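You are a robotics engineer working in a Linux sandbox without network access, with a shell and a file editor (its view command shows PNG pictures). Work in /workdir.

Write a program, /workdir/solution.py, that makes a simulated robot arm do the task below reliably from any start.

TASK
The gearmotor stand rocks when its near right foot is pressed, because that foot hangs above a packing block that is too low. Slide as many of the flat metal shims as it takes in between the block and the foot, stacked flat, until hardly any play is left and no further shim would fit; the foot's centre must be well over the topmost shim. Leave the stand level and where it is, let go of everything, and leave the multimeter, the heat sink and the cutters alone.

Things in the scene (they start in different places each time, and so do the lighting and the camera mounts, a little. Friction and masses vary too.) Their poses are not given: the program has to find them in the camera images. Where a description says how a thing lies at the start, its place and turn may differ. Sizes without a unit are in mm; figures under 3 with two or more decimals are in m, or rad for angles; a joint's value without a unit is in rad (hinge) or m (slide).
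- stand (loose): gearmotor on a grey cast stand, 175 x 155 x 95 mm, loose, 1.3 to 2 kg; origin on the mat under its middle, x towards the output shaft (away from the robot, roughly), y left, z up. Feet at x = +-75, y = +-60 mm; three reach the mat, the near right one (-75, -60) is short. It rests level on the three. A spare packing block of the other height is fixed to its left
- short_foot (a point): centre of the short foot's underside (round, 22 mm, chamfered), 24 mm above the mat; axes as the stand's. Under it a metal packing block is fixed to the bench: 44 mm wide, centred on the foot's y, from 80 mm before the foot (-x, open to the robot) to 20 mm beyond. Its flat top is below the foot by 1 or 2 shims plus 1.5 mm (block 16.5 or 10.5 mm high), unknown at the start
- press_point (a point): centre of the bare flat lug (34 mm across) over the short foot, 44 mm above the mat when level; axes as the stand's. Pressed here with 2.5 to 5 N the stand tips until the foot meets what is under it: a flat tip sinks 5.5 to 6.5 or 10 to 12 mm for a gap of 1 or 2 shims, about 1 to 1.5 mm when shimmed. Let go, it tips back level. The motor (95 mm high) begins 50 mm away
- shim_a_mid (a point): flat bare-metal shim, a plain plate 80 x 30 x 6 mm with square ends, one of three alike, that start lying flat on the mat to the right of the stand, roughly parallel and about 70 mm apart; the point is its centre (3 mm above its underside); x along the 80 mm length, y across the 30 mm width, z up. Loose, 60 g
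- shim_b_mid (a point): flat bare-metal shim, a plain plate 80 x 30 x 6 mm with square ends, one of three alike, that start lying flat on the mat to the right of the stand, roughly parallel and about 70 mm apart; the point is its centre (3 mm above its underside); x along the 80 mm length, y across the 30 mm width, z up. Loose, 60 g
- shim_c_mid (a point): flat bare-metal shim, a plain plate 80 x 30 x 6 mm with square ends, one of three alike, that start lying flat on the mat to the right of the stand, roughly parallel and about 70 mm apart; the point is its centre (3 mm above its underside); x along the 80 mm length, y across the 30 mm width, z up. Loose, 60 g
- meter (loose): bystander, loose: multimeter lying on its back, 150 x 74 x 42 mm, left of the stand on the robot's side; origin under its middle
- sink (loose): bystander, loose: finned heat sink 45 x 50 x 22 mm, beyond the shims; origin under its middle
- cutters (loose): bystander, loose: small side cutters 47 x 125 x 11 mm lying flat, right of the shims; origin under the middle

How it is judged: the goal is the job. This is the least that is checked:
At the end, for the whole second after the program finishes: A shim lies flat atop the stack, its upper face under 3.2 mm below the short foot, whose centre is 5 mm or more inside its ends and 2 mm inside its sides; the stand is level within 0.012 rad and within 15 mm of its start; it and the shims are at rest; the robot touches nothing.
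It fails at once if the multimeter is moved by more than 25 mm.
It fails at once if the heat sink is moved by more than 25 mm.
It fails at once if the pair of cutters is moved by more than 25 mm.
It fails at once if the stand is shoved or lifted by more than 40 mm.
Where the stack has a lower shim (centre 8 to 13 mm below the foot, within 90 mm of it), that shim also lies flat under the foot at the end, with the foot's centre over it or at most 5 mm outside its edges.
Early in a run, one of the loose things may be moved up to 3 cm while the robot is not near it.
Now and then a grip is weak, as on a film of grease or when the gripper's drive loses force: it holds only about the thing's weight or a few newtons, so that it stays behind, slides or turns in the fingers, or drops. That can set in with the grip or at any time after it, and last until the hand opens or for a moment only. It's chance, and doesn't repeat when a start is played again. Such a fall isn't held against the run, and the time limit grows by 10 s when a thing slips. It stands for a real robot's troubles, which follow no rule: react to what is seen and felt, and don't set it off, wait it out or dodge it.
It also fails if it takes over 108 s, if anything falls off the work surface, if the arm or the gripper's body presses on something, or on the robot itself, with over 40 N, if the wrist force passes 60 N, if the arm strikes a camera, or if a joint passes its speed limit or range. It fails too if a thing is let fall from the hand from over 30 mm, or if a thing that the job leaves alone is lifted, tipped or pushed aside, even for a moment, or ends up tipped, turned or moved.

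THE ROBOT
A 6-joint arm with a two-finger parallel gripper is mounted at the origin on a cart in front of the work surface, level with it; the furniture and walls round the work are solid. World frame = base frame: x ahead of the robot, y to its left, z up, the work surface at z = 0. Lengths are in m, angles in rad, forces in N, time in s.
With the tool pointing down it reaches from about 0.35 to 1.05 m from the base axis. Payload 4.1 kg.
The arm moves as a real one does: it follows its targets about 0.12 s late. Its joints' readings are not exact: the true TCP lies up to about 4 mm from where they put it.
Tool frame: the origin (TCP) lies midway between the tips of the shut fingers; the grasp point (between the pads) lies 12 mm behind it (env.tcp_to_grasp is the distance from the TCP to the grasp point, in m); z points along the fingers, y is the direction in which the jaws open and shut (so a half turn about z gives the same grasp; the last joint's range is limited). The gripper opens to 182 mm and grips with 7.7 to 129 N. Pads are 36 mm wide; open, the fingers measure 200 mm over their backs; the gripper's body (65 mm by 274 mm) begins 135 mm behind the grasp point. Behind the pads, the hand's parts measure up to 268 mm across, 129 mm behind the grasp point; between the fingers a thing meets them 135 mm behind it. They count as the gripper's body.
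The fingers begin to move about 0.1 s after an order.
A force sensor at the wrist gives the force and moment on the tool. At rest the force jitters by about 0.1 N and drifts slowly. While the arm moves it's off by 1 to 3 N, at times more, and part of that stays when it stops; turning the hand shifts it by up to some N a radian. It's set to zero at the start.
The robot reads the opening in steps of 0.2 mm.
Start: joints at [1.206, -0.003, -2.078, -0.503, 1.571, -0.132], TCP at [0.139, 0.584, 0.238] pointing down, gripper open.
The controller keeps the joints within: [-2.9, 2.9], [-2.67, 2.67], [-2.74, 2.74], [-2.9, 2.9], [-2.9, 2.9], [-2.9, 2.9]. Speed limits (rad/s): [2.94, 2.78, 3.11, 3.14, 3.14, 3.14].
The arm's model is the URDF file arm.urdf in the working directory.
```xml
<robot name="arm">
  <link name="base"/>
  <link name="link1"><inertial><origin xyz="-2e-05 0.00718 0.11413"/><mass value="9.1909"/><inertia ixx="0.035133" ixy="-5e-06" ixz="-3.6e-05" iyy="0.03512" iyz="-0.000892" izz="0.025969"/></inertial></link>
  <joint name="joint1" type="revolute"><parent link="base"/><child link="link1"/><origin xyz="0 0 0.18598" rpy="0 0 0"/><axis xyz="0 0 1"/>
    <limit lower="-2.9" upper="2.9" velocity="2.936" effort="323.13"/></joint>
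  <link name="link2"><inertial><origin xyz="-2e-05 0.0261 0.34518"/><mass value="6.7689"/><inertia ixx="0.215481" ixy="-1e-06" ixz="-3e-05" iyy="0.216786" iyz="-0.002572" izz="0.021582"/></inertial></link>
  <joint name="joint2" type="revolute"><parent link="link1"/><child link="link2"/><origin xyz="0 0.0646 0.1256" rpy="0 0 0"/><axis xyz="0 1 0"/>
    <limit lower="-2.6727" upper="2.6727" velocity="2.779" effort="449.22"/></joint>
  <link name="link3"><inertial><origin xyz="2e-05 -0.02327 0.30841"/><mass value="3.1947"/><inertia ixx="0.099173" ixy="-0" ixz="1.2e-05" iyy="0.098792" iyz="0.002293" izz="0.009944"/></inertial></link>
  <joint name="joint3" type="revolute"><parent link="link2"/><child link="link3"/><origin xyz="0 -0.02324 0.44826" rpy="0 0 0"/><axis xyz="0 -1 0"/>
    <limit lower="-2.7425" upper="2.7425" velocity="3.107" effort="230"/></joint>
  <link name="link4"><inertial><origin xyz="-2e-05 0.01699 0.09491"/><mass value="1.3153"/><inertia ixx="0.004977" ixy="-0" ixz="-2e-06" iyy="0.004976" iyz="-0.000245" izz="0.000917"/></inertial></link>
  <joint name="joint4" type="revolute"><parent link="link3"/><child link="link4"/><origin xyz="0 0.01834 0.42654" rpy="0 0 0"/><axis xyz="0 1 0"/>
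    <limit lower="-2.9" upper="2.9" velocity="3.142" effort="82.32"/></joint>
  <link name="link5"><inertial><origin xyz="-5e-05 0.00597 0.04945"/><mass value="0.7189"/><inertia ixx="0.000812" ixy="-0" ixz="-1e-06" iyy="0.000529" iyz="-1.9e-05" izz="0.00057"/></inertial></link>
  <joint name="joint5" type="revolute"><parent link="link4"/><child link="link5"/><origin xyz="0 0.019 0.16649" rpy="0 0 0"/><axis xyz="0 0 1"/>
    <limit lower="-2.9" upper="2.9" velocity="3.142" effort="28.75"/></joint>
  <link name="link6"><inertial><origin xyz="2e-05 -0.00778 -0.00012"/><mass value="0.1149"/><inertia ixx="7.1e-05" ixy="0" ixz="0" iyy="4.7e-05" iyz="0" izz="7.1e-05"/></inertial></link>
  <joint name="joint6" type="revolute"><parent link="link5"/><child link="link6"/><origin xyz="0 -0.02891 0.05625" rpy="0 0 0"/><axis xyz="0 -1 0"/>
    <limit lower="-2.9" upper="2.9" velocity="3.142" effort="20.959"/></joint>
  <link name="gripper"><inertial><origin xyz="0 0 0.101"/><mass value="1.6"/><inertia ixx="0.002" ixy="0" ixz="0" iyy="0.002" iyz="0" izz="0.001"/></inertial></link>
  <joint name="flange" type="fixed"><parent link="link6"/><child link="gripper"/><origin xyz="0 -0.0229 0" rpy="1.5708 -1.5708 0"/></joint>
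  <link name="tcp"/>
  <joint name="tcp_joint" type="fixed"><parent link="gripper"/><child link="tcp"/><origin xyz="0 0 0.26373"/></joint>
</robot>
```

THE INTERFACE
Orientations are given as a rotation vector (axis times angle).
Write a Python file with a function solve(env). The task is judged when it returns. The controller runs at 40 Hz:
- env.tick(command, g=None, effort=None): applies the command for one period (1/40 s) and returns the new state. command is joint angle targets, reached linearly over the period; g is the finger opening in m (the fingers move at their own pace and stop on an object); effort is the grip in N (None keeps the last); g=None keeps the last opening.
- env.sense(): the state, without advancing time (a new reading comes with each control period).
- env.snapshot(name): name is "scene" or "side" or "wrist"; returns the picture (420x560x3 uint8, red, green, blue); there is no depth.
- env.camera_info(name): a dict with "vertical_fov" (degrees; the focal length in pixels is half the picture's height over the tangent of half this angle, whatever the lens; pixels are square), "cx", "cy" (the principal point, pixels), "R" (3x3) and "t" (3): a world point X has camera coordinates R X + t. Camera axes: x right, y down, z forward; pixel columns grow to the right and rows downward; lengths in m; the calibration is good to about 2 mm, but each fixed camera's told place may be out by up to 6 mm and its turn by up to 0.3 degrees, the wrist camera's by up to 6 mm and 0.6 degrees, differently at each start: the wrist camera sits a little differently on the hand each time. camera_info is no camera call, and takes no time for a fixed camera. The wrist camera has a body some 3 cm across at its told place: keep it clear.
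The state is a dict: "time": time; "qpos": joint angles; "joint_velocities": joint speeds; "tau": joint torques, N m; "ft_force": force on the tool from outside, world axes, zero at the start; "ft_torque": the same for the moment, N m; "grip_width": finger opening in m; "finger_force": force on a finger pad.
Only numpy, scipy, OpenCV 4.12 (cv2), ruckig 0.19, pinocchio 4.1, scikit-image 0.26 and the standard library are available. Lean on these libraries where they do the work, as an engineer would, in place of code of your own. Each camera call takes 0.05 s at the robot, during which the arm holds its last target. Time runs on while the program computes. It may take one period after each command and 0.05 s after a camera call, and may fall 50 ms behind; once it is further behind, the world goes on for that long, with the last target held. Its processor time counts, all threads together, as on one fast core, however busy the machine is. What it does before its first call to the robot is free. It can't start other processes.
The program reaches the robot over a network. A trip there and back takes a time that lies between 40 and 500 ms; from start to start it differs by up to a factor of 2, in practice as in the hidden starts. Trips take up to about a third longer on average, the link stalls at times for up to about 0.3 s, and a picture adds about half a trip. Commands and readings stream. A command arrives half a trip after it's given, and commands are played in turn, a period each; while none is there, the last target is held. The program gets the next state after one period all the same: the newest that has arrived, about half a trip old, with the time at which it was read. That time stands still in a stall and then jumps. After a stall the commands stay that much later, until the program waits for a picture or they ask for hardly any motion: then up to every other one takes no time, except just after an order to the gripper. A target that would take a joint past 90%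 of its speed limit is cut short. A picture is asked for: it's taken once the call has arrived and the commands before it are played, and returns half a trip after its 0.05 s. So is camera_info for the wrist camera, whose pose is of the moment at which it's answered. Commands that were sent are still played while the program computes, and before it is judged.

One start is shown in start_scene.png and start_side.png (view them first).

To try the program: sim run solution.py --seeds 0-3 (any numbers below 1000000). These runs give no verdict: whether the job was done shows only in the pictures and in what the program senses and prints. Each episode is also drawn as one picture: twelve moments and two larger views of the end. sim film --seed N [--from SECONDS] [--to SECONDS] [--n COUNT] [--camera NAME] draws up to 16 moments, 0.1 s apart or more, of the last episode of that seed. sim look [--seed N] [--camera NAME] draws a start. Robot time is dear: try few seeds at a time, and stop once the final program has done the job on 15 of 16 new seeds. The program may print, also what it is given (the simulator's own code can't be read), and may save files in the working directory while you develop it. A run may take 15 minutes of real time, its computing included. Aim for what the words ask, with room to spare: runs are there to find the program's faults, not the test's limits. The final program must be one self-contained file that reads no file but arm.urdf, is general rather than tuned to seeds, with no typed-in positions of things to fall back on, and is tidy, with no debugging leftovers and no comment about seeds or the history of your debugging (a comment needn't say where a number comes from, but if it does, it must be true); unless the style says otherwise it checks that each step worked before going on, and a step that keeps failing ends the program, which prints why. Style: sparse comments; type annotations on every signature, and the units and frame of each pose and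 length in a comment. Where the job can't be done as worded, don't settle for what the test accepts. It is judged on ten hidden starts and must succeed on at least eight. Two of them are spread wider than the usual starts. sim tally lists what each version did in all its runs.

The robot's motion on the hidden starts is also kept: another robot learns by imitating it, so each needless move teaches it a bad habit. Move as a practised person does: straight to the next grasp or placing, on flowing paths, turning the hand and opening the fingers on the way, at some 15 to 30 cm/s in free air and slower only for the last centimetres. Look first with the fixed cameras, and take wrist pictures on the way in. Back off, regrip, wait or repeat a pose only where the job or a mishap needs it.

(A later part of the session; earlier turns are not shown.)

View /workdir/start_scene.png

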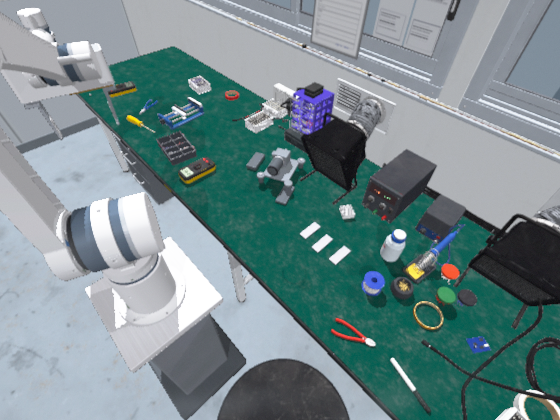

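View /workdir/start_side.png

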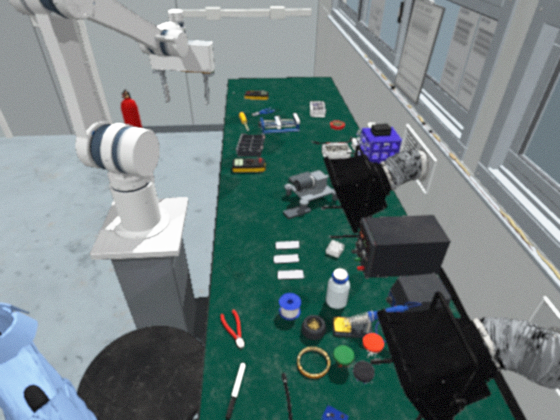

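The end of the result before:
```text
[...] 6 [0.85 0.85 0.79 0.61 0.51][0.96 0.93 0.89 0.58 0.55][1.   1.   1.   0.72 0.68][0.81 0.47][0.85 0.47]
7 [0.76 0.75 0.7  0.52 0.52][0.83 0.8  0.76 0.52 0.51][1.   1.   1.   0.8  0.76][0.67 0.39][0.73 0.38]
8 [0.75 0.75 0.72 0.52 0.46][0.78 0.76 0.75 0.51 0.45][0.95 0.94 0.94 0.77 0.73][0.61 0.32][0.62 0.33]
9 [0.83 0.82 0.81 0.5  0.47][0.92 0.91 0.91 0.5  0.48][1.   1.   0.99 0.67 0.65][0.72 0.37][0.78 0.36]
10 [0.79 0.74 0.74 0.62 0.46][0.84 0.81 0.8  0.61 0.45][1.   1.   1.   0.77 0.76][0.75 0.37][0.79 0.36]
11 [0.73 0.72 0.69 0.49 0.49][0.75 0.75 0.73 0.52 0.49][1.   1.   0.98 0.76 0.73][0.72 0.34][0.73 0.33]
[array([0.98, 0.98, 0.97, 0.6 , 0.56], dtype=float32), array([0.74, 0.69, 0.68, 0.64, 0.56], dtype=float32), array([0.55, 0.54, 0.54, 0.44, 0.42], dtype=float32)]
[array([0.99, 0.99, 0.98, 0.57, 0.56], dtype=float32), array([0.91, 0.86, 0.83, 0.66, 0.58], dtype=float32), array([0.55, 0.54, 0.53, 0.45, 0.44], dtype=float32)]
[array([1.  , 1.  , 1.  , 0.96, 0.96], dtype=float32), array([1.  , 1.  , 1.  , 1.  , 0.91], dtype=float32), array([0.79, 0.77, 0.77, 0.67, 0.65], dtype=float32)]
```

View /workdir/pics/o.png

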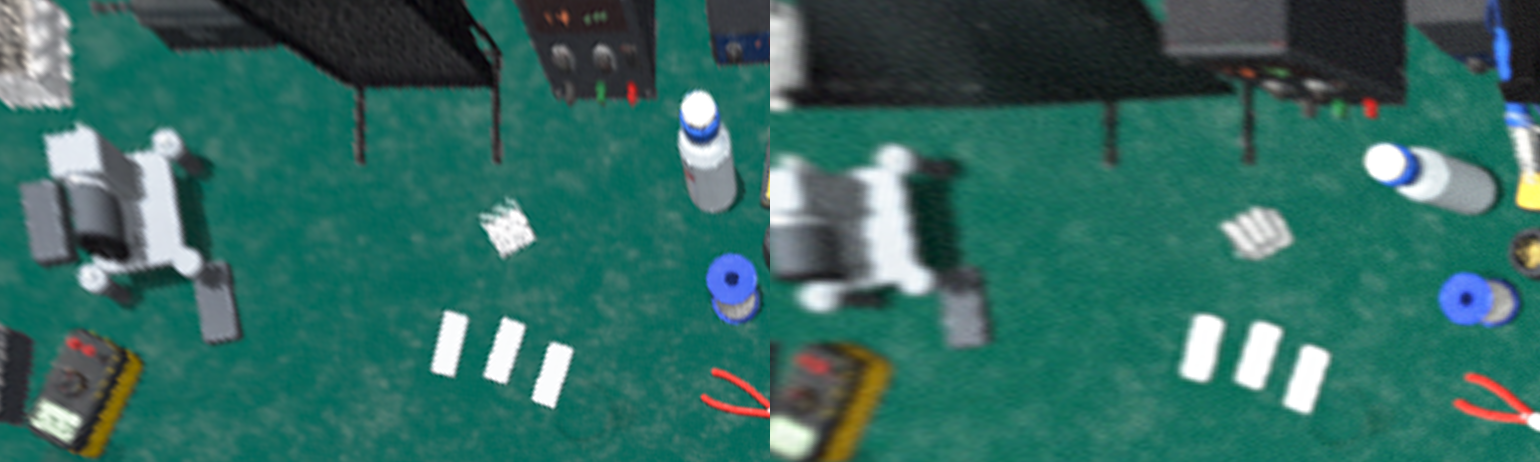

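```bash
cd /workdir && cat -n solution.py | sed -n 1,440p
```

```bash
cd /workdir && cat -n solution.py | sed -n 440,900p
```

```bash
cd /workdir && ls dev data; cat dev/l.py; echo ------; cat dev/n.py; echo -----; cat dev/t1.py; echo ----; cat dev/grab.py; echo; cat dev/rec.py; cat dev/ends.py
```

```text
     1	"""Shim the short foot of the gearmotor stand.
     2	
     3	Lengths are in m, angles in rad, forces in N, times in s.
     4	Hand pose: [x, y, z, yaw, lean], world frame. x, y are the TCP's, z is the fingertips' lowest
     5	    corner's, and lean tips the wrist forwards about the jaws' axis.
     6	Place: [x, y, yaw] of a shim's centre, the TCP or the short foot; world frame unless another is named.
     7	Foot frame: origin on the mat under the short foot, axes as the stand's.
     8	"""
     9	from __future__ import annotations
    10	
    11	from collections import deque
    12	from dataclasses import dataclass
    13	from typing import Any, Callable, Sequence
    14	
    15	import cv2
    16	import numpy as np
    17	import pinocchio as pin
    18	from scipy.optimize import least_squares, minimize
    19	from scipy.spatial.transform import Rotation
    20	
    21	Array = np.ndarray
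    22	Leg = tuple[Array, float]  # hand pose to go to, speed in m/s
    23	
    24	DT = 1 / 40
    25	SHIM_LENGTH, SHIM_WIDTH, SHIM_THICKNESS = 0.080, 0.030, 0.006
    26	BLOCK_NEAR, BLOCK_FAR, BLOCK_SIDE = -0.080, 0.020, 0.022  # foot frame
    27	BLOCK_HEIGHTS = np.array([0.0105, 0.0165])  # above the mat
    28	FOOT_HEIGHT, FOOT_RADIUS = 0.024, 0.011
    29	LUG_HEIGHT, LUG_RADIUS = 0.044, 0.017
    30	PAD_HALF = 0.018  # half a finger's width, along tool x
    31	
    32	REACH = 0.055  # from the TCP to a held shim's front end
    33	LOOK_OPENING, GRASP_OPENING, PUSH_OPENING = 0.058, 0.046, 0.014
    34	GRIP_FORCE = 80.0
    35	PASS_HEIGHT, HOVER_HEIGHT, CARRY_HEIGHT = 0.135, 0.055, 0.028  # fingertips above the mat
    36	ASIDE, LANDING = (-0.026, -0.062), -0.021  # held shim's front end, foot frame: (x, y) and x
    37	TOP_DEPTH, LOWER_DEPTH = 0.019, 0.015  # x of a seated shim's front end, foot frame
    38	FLOAT = 0.0007  # a shim slides this far above the stack: about half the play
    39	EASE = 0.001  # the hand backs off this far from a surface it has felt
    40	CREEP, DRIFT = 0.004, 1.35  # feeling for a surface: m/s down, and m back per m down
    41	MAX_MISHAPS = 5
    42	
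    43	
    44	class Mishap(Exception):
    45	    """A step went wrong in a way that another try may mend."""
    46	
    47	
    48	class GiveUp(Exception):
    49	    """The job cannot go on."""
    50	
    51	
    52	def wrap(angle: float, period: float) -> float:
    53	    return (angle + period / 2) % period - period / 2
    54	
    55	
    56	def shifted(place: Array, x: float, y: float = 0.0) -> Array:
    57	    """The place moved by x, y along its own axes."""
    58	    c, s = np.cos(place[2]), np.sin(place[2])
    59	    return place[:3] + [c * x - s * y, s * x + c * y, 0.0]
    60	
    61	
    62	def relative(place: Array, frame: Array) -> Array:
    63	    """The place as [x, y, yaw] in the frame of another place."""
    64	    return shifted(np.array([0.0, 0.0, -frame[2]]), *(place[:2] - frame[:2])) + [0.0, 0.0, place[2]]
    65	
    66	
    67	def hand(place: Array, z: float, lean: float) -> Array:
    68	    """Hand pose with the TCP over a place and the fingertips at world z."""
    69	    return np.array([place[0], place[1], z, place[2], lean])
    70	
    71	
    72	# ---------------------------------------------------------------- motion
    73	
    74	class FrictionOffset:
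    75	    """Target offsets that make the servos of joints 1 to 4 supply their friction and inertia at once.
    76	
    77	    Without them a joint that reverses sticks for half a second, and the fingertips stray by millimetres.
    78	    The figures were fitted to logged torques (N m, rad, s).
    79	    """
    80	
    81	    KP, KD = np.array([7000.0, 6750.0, 3900.0, 1200.0]), np.array([580.0, 540.0, 240.0, 39.0])
    82	    KI = 4.0 * KP
    83	    DRY, VISCOUS = np.array([29.8, 24.0, 18.0, 5.8]), np.array([36.0, 31.0, 18.0, 2.0])
    84	    INERTIA = np.array([10.0, 14.0, 6.0, 0.4])
    85	
    86	    def __init__(self) -> None:
    87	        self.direction, self.speed, self.integral, self.offset = np.zeros((4, 4))
    88	
    89	    def update(self, change: Array) -> Array:
    90	        """Offsets for a period in which the joints' targets move by `change`."""
    91	        speed = change[:4] / DT
    92	        self.direction = np.clip(self.direction + change[:4] / 0.0003, -1.0, 1.0)
    93	        acceleration = np.clip((speed - self.speed) / DT, -2.0, 2.0)
    94	        torque = self.DRY * self.direction + self.VISCOUS * speed + self.INERTIA * acceleration
    95	        self.offset = ((torque - self.KI * self.integral + self.KD * self.offset / DT)
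    96	                       / (self.KP + self.KI * DT + self.KD / DT))
    97	        self.integral, self.speed = self.integral + self.offset * DT, speed
    98	        return np.r_[self.offset, 0.0, 0.0]
    99	
   100	
   101	class Arm:
   102	    """Smooth Cartesian moves, guarded by the wrist force."""
   103	
   104	    JOINT_RANGE = np.array([2.9, 2.67, 2.74, 2.9, 2.9, 2.9]) - 0.005
   105	    TURN_RATE = 1.0  # rad/s
   106	    CONTACT_STIFFNESS = 70e3  # N/m
   107	    LEAD = 0.002  # the most a feeling hand's target gets below its last reading, if the link stalls
   108	
   109	    def __init__(self, env: Any) -> None:
   110	        self.env = env
   111	        self.model = pin.buildModelFromUrdf("arm.urdf")
   112	        self.data = self.model.createData()
   113	        self.tcp = self.model.getFrameId("tcp")
   114	        self.state = env.sense()
   115	        self.q = np.array(self.state["qpos"])
   116	        start = self.forward(self.q)
   117	        self.pose = np.array([*start[:3, 3], np.arctan2(start[1, 0], start[0, 0]), 0.0])
   118	        self.friction = FrictionOffset()
   119	        self.forces: deque[Array] = deque([self.state["ft_force"]], maxlen=40)
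   120	        self.opening: float | None = None
   121	        self.effort = GRIP_FORCE
   122	        self.holding = False
   123	        self.let_go_at: Array | None = None  # world place of the TCP where it last parted with a shim
   124	
   125	    def forward(self, q: Array) -> Array:
   126	        """Tool frame in the world, 4x4."""
   127	        pin.framesForwardKinematics(self.model, self.data, q)
   128	        return self.data.oMf[self.tcp].homogeneous.copy()
   129	
   130	    def inverse(self, pose: Array) -> Array:
   131	        """Joint angles for a hand pose."""
   132	        position = pose[:3] + [0.0, 0.0, PAD_HALF * np.sin(pose[4])]
   133	        rotation = Rotation.from_euler("ZYX", [pose[3], pose[4], np.pi]).as_matrix()
   134	        q = self.q.copy()
   135	        for _ in range(40):
   136	            now = self.forward(q)
   137	            error = np.r_[position - now[:3, 3], pin.log3(rotation @ now[:3, :3].T)]
   138	            if np.abs(error).max() < 1e-6:
   139	                return q
   140	            step = np.linalg.solve(pin.computeFrameJacobian(
   141	                self.model, self.data, q, self.tcp, pin.LOCAL_WORLD_ALIGNED), error)
   142	            q += step / max(1.0, np.abs(step).max() / 0.2)
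   143	        raise GiveUp(f"the hand pose {pose.round(3)} is out of reach")
   144	
   145	    def lean_for(self, *places: Array) -> float:
   146	        """The least lean that keeps the elbow within its range with the hand low at these places."""
   147	        for lean in np.arange(0.0, 0.36, 0.02):
   148	            if all(self.inverse(hand(p, 0.005, lean))[2] > 0.025 - self.JOINT_RANGE[2] for p in places):
   149	                break
   150	        return float(lean)
   151	
   152	    def height(self) -> float:
   153	        """World z of the fingertips, as the joints read."""
   154	        tool = self.forward(self.state["qpos"])
   155	        return tool[2, 3] - PAD_HALF * abs(tool[2, 0])
   156	
   157	    def place(self) -> Array:
   158	        """World place of the TCP, as the joints read."""
   159	        return np.r_[self.forward(self.state["qpos"])[:2, 3], self.pose[3]]
   160	
   161	    def felt(self) -> Array:
   162	        """How the wrist force has changed within the last second, world axes."""
   163	        return self.forces[-1] - np.median(self.forces, axis=0)
   164	
   165	    def tick(self, pose: Array) -> None:
   166	        q = self.inverse(pose)
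   167	        target = np.clip(q + self.friction.update(q - self.q), -self.JOINT_RANGE, self.JOINT_RANGE)
   168	        self.pose, self.q = pose, q
   169	        self.state = self.env.tick(target, self.opening, self.effort)
   170	        self.forces.append(self.state["ft_force"])
   171	
   172	    def wait(self, seconds: float, until: Callable[[], bool] = lambda: False) -> bool:
   173	        for _ in range(round(seconds / DT)):
   174	            self.tick(self.pose)
   175	            if until():
   176	                return True
   177	        return False
   178	
   179	    def plan(self, legs: Sequence[Leg], blend: float) -> Array:
   180	        """Hand poses, one a period. Long legs arc round the base; corners are rounded over `blend` s."""
   181	        poses, times = [self.pose], [0.0]
   182	        for goal, speed in legs:
   183	            start = poses[-1]
   184	            span = np.linalg.norm(goal[:2] - start[:2])
   185	            steps = np.linspace(start, goal, 13 if span > 0.12 else 2)
   186	            a, b = complex(*start[:2]), complex(*goal[:2])
   187	            arc = a * (b / a) ** np.linspace(0.0, 1.0, len(steps))
   188	            steps[:, 0], steps[:, 1] = arc.real, arc.imag
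   189	            for step in steps[1:]:
   190	                change = step - poses[-1]
   191	                times.append(times[-1] + max(np.linalg.norm(change[:3]) / speed,
   192	                                             np.abs(change[3:]).max() / self.TURN_RATE, 1e-6))
   193	                poses.append(step)
   194	        window = np.hanning(round(blend / DT) + 2)[1:-1]
   195	        clock = np.arange(2 - len(window), np.ceil(times[-1] / DT) + len(window)) * DT
   196	        return np.column_stack([np.convolve(np.interp(clock, times, column), window / window.sum(), "valid")
   197	                                for column in np.array(poses).T])
   198	
   199	    def step(self, pose: Array) -> None:
   200	        """One period of a move, which brakes and rises if the fingers lose their shim."""
   201	        change = pose - self.pose
   202	        self.tick(pose)
   203	        if self.holding and self.state["grip_width"] < SHIM_WIDTH - 0.004:
   204	            self.let_go()
   205	            for share in (0.8, 0.6, 0.4, 0.2):
   206	                self.tick(self.pose + share * change * [1, 1, 0, 1, 1] + [0.0, 0.0, 0.0015, 0.0, 0.0])
   207	            raise Mishap("the shim slipped out of the fingers")
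   208	
   209	    def move(self, *legs: Leg, blend: float = 0.4, until: Callable[[], bool] = lambda: False) -> bool:
   210	        """Follows the legs; True if `until` cut them short."""
   211	        for pose in self.plan(legs, blend):
   212	            self.step(pose)
   213	            if until():
   214	                return True
   215	        return False
   216	
   217	    def touch_down(self, *legs: Leg, lowest: float) -> float | None:
   218	        """Follows the legs, then feels its way down as far as world z `lowest`.
   219	
   220	        Returns the fingertips' world z where they met something, and eases off from there. The hand
   221	        drifts back as it feels: pressed straight down, the arm wedges and is several times as stiff.
   222	        """
   223	        start, free = legs[-1][0], self.forces[-1][2]
   224	        end = hand(shifted(start[[0, 1, 3]], -DRIFT * (start[2] - lowest)), lowest, start[4])
   225	        path = deque(self.plan([*legs, (end, CREEP * np.hypot(1.0, DRIFT))], 0.4))
   226	        for _ in range(len(path) + 120):
   227	            ahead = not path or path[0][2] < min(start[2], self.height() - self.LEAD)
   228	            self.step(self.pose if ahead else path.popleft())
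   229	            if self.forces[-1][2] > free + 6.0 or (self.pose[2] < start[2] + 0.001 and self.felt()[2] > 2.5):
   230	                return self.ease_off()
   231	            if not path and self.height() < lowest + 0.0005:
   232	                break
   233	        return None
   234	
   235	    def ease_off(self) -> float:
   236	        """Unloads a contact just felt: the fingertips' world z at which it bears."""
   237	        free = np.median(self.forces, axis=0)[2]
   238	        z = self.height() + self.felt()[2] / self.CONTACT_STIFFNESS
   239	        clear = z + EASE
   240	        for _ in range(round(0.8 / DT)):
   241	            z = min(z, self.height() + 0.0004)  # a weakly held shim gives way in the fingers
   242	            if self.state["ft_force"][2] < free + 1.5:
   243	                break
   244	            self.tick(self.at(min(clear, self.pose[2] + 0.001)))
   245	        return z
   246	
   247	    def at(self, z: float) -> Array:
   248	        """The present hand pose at another world z."""
   249	        return np.r_[self.pose[:2], z, self.pose[3:]]
   250	
   251	    def grip(self) -> float:
   252	        """Closes on a shim: world z of the fingertips as they take it."""
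   253	        self.opening, self.effort = 0.0, GRIP_FORCE
   254	        self.wait(1.5, lambda: self.state["grip_width"] < SHIM_WIDTH + 0.002)
   255	        z = self.height()
   256	        firm = self.wait(0.6, lambda: self.state["finger_force"] > 0.4 * GRIP_FORCE)
   257	        if not firm or abs(self.state["grip_width"] - SHIM_WIDTH) > 0.002:
   258	            self.release()
   259	            raise Mishap("the fingers got no firm hold of the shim")
   260	        self.holding = True
   261	        return z
   262	
   263	    def let_go(self) -> None:
   264	        self.holding, self.let_go_at = False, self.place()
   265	
   266	    def release(self) -> None:
   267	        self.let_go()
   268	        self.opening = GRASP_OPENING
   269	        self.wait(1.0, lambda: self.state["grip_width"] > SHIM_WIDTH + 0.003)
   270	
   271	
   272	# ---------------------------------------------------------------- vision
   273	
   274	@dataclass
   275	class Outline:
   276	    """Points on the edges of a thing's flat tops, in its own frame."""
   277	    points: Array  # n x 3
   278	    normals: Array  # n x 3, outward
   279	    bottoms: Array  # n, z of the lower edge of the face under each point
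   280	
   281	    def __add__(self, other: Outline) -> Outline:
   282	        return Outline(np.r_[self.points, other.points], np.r_[self.normals, other.normals],
   283	                       np.r_[self.bottoms, other.bottoms])
   284	
   285	
   286	def edges(corners: Sequence[Sequence[float]], top: float, bottom: float, spacing: float) -> Outline:
   287	    """Outline along a chain of (x, y) corners that runs anticlockwise round the thing."""
   288	    points, normals = [], []
   289	    for a, b in zip(np.array(corners[:-1]), np.array(corners[1:])):
   290	        length = np.linalg.norm(b - a)
   291	        count = max(1, round(length / spacing))
   292	        points += [[*(a + (b - a) * (i + 0.5) / count), top] for i in range(count)]
   293	        normals += [[(b - a)[1] / length, (a - b)[0] / length, 0.0]] * count
   294	    return Outline(np.array(points), np.array(normals), np.full(len(points), bottom))
   295	
   296	
   297	def box(near: float, far: float, side: float) -> list[tuple[float, float]]:
   298	    """Closed chain of corners from x = `near` to `far` and y = -`side` to `side`, in a thing's own frame."""
   299	    return [(near, -side), (far, -side), (far, side), (near, side), (near, -side)]
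   300	
   301	
   302	def shim_outline(spacing: float, bottom: float = 0.0) -> Outline:
   303	    """A shim lying `bottom` above the mat, about its centre."""
   304	    return edges(box(-SHIM_LENGTH / 2, SHIM_LENGTH / 2, SHIM_WIDTH / 2), bottom + SHIM_THICKNESS, bottom, spacing)
   305	
   306	
   307	def block_outline(spacing: float) -> Outline:
   308	    """The block's edges that the stand does not hide, foot frame."""
   309	    return edges([(-0.022, BLOCK_SIDE), (BLOCK_NEAR, BLOCK_SIDE), (BLOCK_NEAR, -BLOCK_SIDE),
   310	                  (BLOCK_FAR, -BLOCK_SIDE), (BLOCK_FAR, -0.004)], BLOCK_HEIGHTS.mean(), 0.0, spacing)
   311	
   312	
   313	def stand_outline() -> Outline:
   314	    """The block, the base plate's near and right edges and two lugs, foot frame."""
   315	    outline = block_outline(0.012)
   316	    for chain in ([(0.005, 0.100), (0.005, 0.025)], [(0.030, 0.004), (0.125, 0.004)]):
   317	        outline += edges(chain, LUG_HEIGHT - 0.002, 0.030, 0.012)
   318	    for x, y, first, last in ((0.150, 0.0, -0.5, 1.2), (0.0, 0.120, 1.2, 3.4)):
   319	        turn = np.linspace(first, last, 5)
   320	        outline += edges(np.c_[x + LUG_RADIUS * np.cos(turn), y + LUG_RADIUS * np.sin(turn)],
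   321	                         LUG_HEIGHT, 0.030, 0.012)
   322	    return outline
   323	
   324	
   325	def placed(points: Array, place: Array, pitch: float = 0.0) -> Array:
   326	    """World coordinates of points given in the frame of a place, pitched about its y axis."""
   327	    return points @ pin.rpy.rpyToMatrix(0.0, pitch, place[2]).T + [place[0], place[1], 0.0]
   328	
   329	
   330	class View:
   331	    """A picture with its camera. Its feature maps are NaN where they tell nothing."""
   332	
   333	    def __init__(self, image: Array, info: dict, camera: Array) -> None:
   334	        self.focal = image.shape[0] / 2 / np.tan(np.radians(info["vertical_fov"]) / 2)
   335	        self.centre = np.array([info["cx"], info["cy"]])
   336	        self.camera = camera  # camera frame in the world, 4x4
   337	        red, green, _ = cv2.split(cv2.GaussianBlur(image.astype(np.float32), (0, 0), 0.7) + 3.0)
   338	        self.metal = np.clip((red / green - 0.62) / 0.22, 0.0, 1.0)  # 0 on the green mat, lit or shaded
   339	        self.red = (image[..., 0] / np.float32(255)) ** 2.2  # linear in the light, so blur does not move its edges
   340	        self.light = np.log(green) / 0.25
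   341	
   342	    def project(self, points: Array) -> Array:
   343	        """Pixels of world points."""
   344	        local = (points - self.camera[:3, 3]) @ self.camera[:3, :3]
   345	        return self.centre + self.focal * local[..., :2] / local[..., 2:]
   346	
   347	    def sample(self, feature: Array, points: Array) -> Array:
   348	        """The feature at an m x n x 3 array of world points."""
   349	        return cv2.remap(feature, self.project(points).astype(np.float32), None, cv2.INTER_LINEAR, borderValue=np.nan)
   350	
   351	    def hide(self, points: Array, *features: Array) -> None:
   352	        """Blanks the convex hull of world points."""
   353	        for feature in features:
   354	            cv2.fillConvexPoly(feature, cv2.convexHull(self.project(points).round().astype(np.int32)), np.nan)
   355	
   356	    def silhouette(self, outline: Outline, place: Array) -> Array:
   357	        """The outline's points, taken to the lower edge where this camera sees a side face."""
   358	        eye = relative(np.r_[self.camera[:2, 3], 0.0], place)
   359	        facing = ((eye - outline.points) * outline.normals).sum(axis=1) > 0
   360	        return np.c_[outline.points[:, :2], np.where(facing, outline.bottoms, outline.points[:, 2])]
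   361	
   362	    def contrast(self, feature: Array, points: Array, normals: Array, offsets: Sequence[float]) -> Array:
   363	        """For each world point, how far the feature is higher inside the edge than outside, -1 to 1."""
   364	        across = np.array(offsets)[:, None, None] * normals
   365	        step = self.sample(feature, points - across) - self.sample(feature, points + across)
   366	        return np.where(np.isnan(step), 0.0, np.clip(step, -1.0, 1.0)).mean(axis=0)
   367	
   368	
   369	def search(view: View, feature: Array, outline: Outline, around: Array, half: tuple[float, float],
   370	           turns: Array, cell: float) -> Array:
   371	    """Mean edge contrast of the outline, [turn, x, y], on a grid of +-`half` in the frame of `around`."""
   372	    margin = int(np.abs(outline.points[:, :2]).max() * 1.45 / cell) + 3
   373	    rows, columns = (2 * round(h / cell) + 1 for h in half)
   374	    x, y = np.meshgrid(*((np.arange(n + 2 * margin) - n // 2 - margin) * cell for n in (rows, columns)), indexing="ij")
   375	    layers = {z: view.sample(feature, placed(np.dstack([x, y, np.full_like(x, z)]), around))
   376	              for z in set(outline.points[:, 2])}
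   377	    scores = np.zeros((len(turns), rows, columns), np.float32)
   378	    for score, turn in zip(scores, turns):
   379	        sides = [np.round(placed(outline.points + k * cell * outline.normals, np.array([0.0, 0.0, turn]))[:, :2]
   380	                          / cell).astype(int) + margin for k in (-1.5, 1.5)]
   381	        for z, (i, j), (k, m) in zip(outline.points[:, 2], *sides):
   382	            step = layers[z][i:i + rows, j:j + columns] - layers[z][k:k + rows, m:m + columns]
   383	            score += cv2.patchNaNs(np.clip(step, -1.0, 1.0), 0.0)
   384	    return scores / len(outline.points)
   385	
   386	
   387	def peaks(scores: Array, around: Array, turns: Array, cell: float, least: float, count: int) -> list[Array]:
   388	    """The best separate places of a search."""
   389	    best, found = scores.max(axis=0), []
   390	    while len(found) < count and best.max() > least:
   391	        i, j = np.unravel_index(best.argmax(), best.shape)
   392	        found.append(shifted(around, (i - best.shape[0] // 2) * cell, (j - best.shape[1] // 2) * cell)
   393	                     + [0.0, 0.0, turns[scores[:, i, j].argmax()]])
   394	        cv2.circle(best, (int(j), int(i)), round(0.028 / cell), 0.0, -1)
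   395	    return found
   396	
   397	
   398	def refine(view: View, feature: Array, outline: Outline, place: Array, size: float) -> Array:
   399	    """The place, within about `size`, at which the outline fits best."""
   400	    points = view.silhouette(outline, place)
   401	    steps, offsets = size * np.array([0.5, 0.5, 10.0]), size * np.array([0.25, 0.6, 1.0, 1.4])
   402	
   403	    def misfit(u: Array) -> float:
   404	        p = place + u * steps
   405	        return -view.contrast(feature, placed(points, p), placed(outline.normals, p * [0, 0, 1]), offsets).mean()
   406	
   407	    return place + steps * minimize(misfit, np.zeros(3), method="Nelder-Mead", options={
   408	        "initial_simplex": np.eye(4, 3, -1), "xatol": 0.1, "fatol": 1.0, "maxfev": 120}).x
   409	
   410	
   411	def fit_edges(view: View, model: Callable[[Array], tuple[Array, Array]], start: Array) -> Array:
   412	    """Parameters that fit a bright top to its sub-pixel edges, or `start` if too few are seen.
   413	
   414	    `model` gives world points and normals for a parameter vector.
   415	    """
   416	    best, across = start, np.linspace(-0.0025, 0.0025, 21)[:, None, None]
   417	    for _ in range(2):
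   418	        points, normals = model(best)
   419	        profile = view.sample(view.red, points + across * normals)
   420	        inner, outer = profile[:3].mean(axis=0), profile[-3:].mean(axis=0)
   421	        good = np.isfinite(profile).all(axis=0) & (inner > 1.5 * outer + 0.005)
   422	        if good.sum() < 12:
   423	            return start
   424	        level = (profile[:, good] - outer[good]) / (inner - outer)[good]
   425	        offset = (np.clip((level - 0.3) / 0.4, 0.0, 1.0).sum(axis=0) - 10.5) * 0.00025
   426	        seen = view.project(points[good] + offset[:, None] * normals[good])
   427	        outward = view.project(points[good] + 0.001 * normals[good]) - view.project(points[good])
   428	        outward /= np.linalg.norm(outward, axis=1, keepdims=True)
   429	        best = least_squares(
   430	            lambda p: np.r_[((view.project(model(p)[0][good]) - seen) * outward).sum(axis=1), p - start],
   431	            best, loss="soft_l1", f_scale=0.2, x_scale="jac", max_nfev=12).x
   432	    return best
   433	
   434	
   435	def gauge(view: View, outline: Outline, place: Array) -> tuple[Array, float]:
   436	    """The exact place of a flat top, and how much higher than drawn its size shows it to be."""
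   437	    best = fit_edges(view, lambda p: (placed(outline.points, p) + [0.0, 0.0, p[3]],
   438	                                      placed(outline.normals, p[:3] * [0, 0, 1])), np.r_[place, 0.0])
   439	    return (best[:3], best[3]) if np.abs(best[:2] - place[:2]).max() < 0.004 else (place, 0.0)
   440
```

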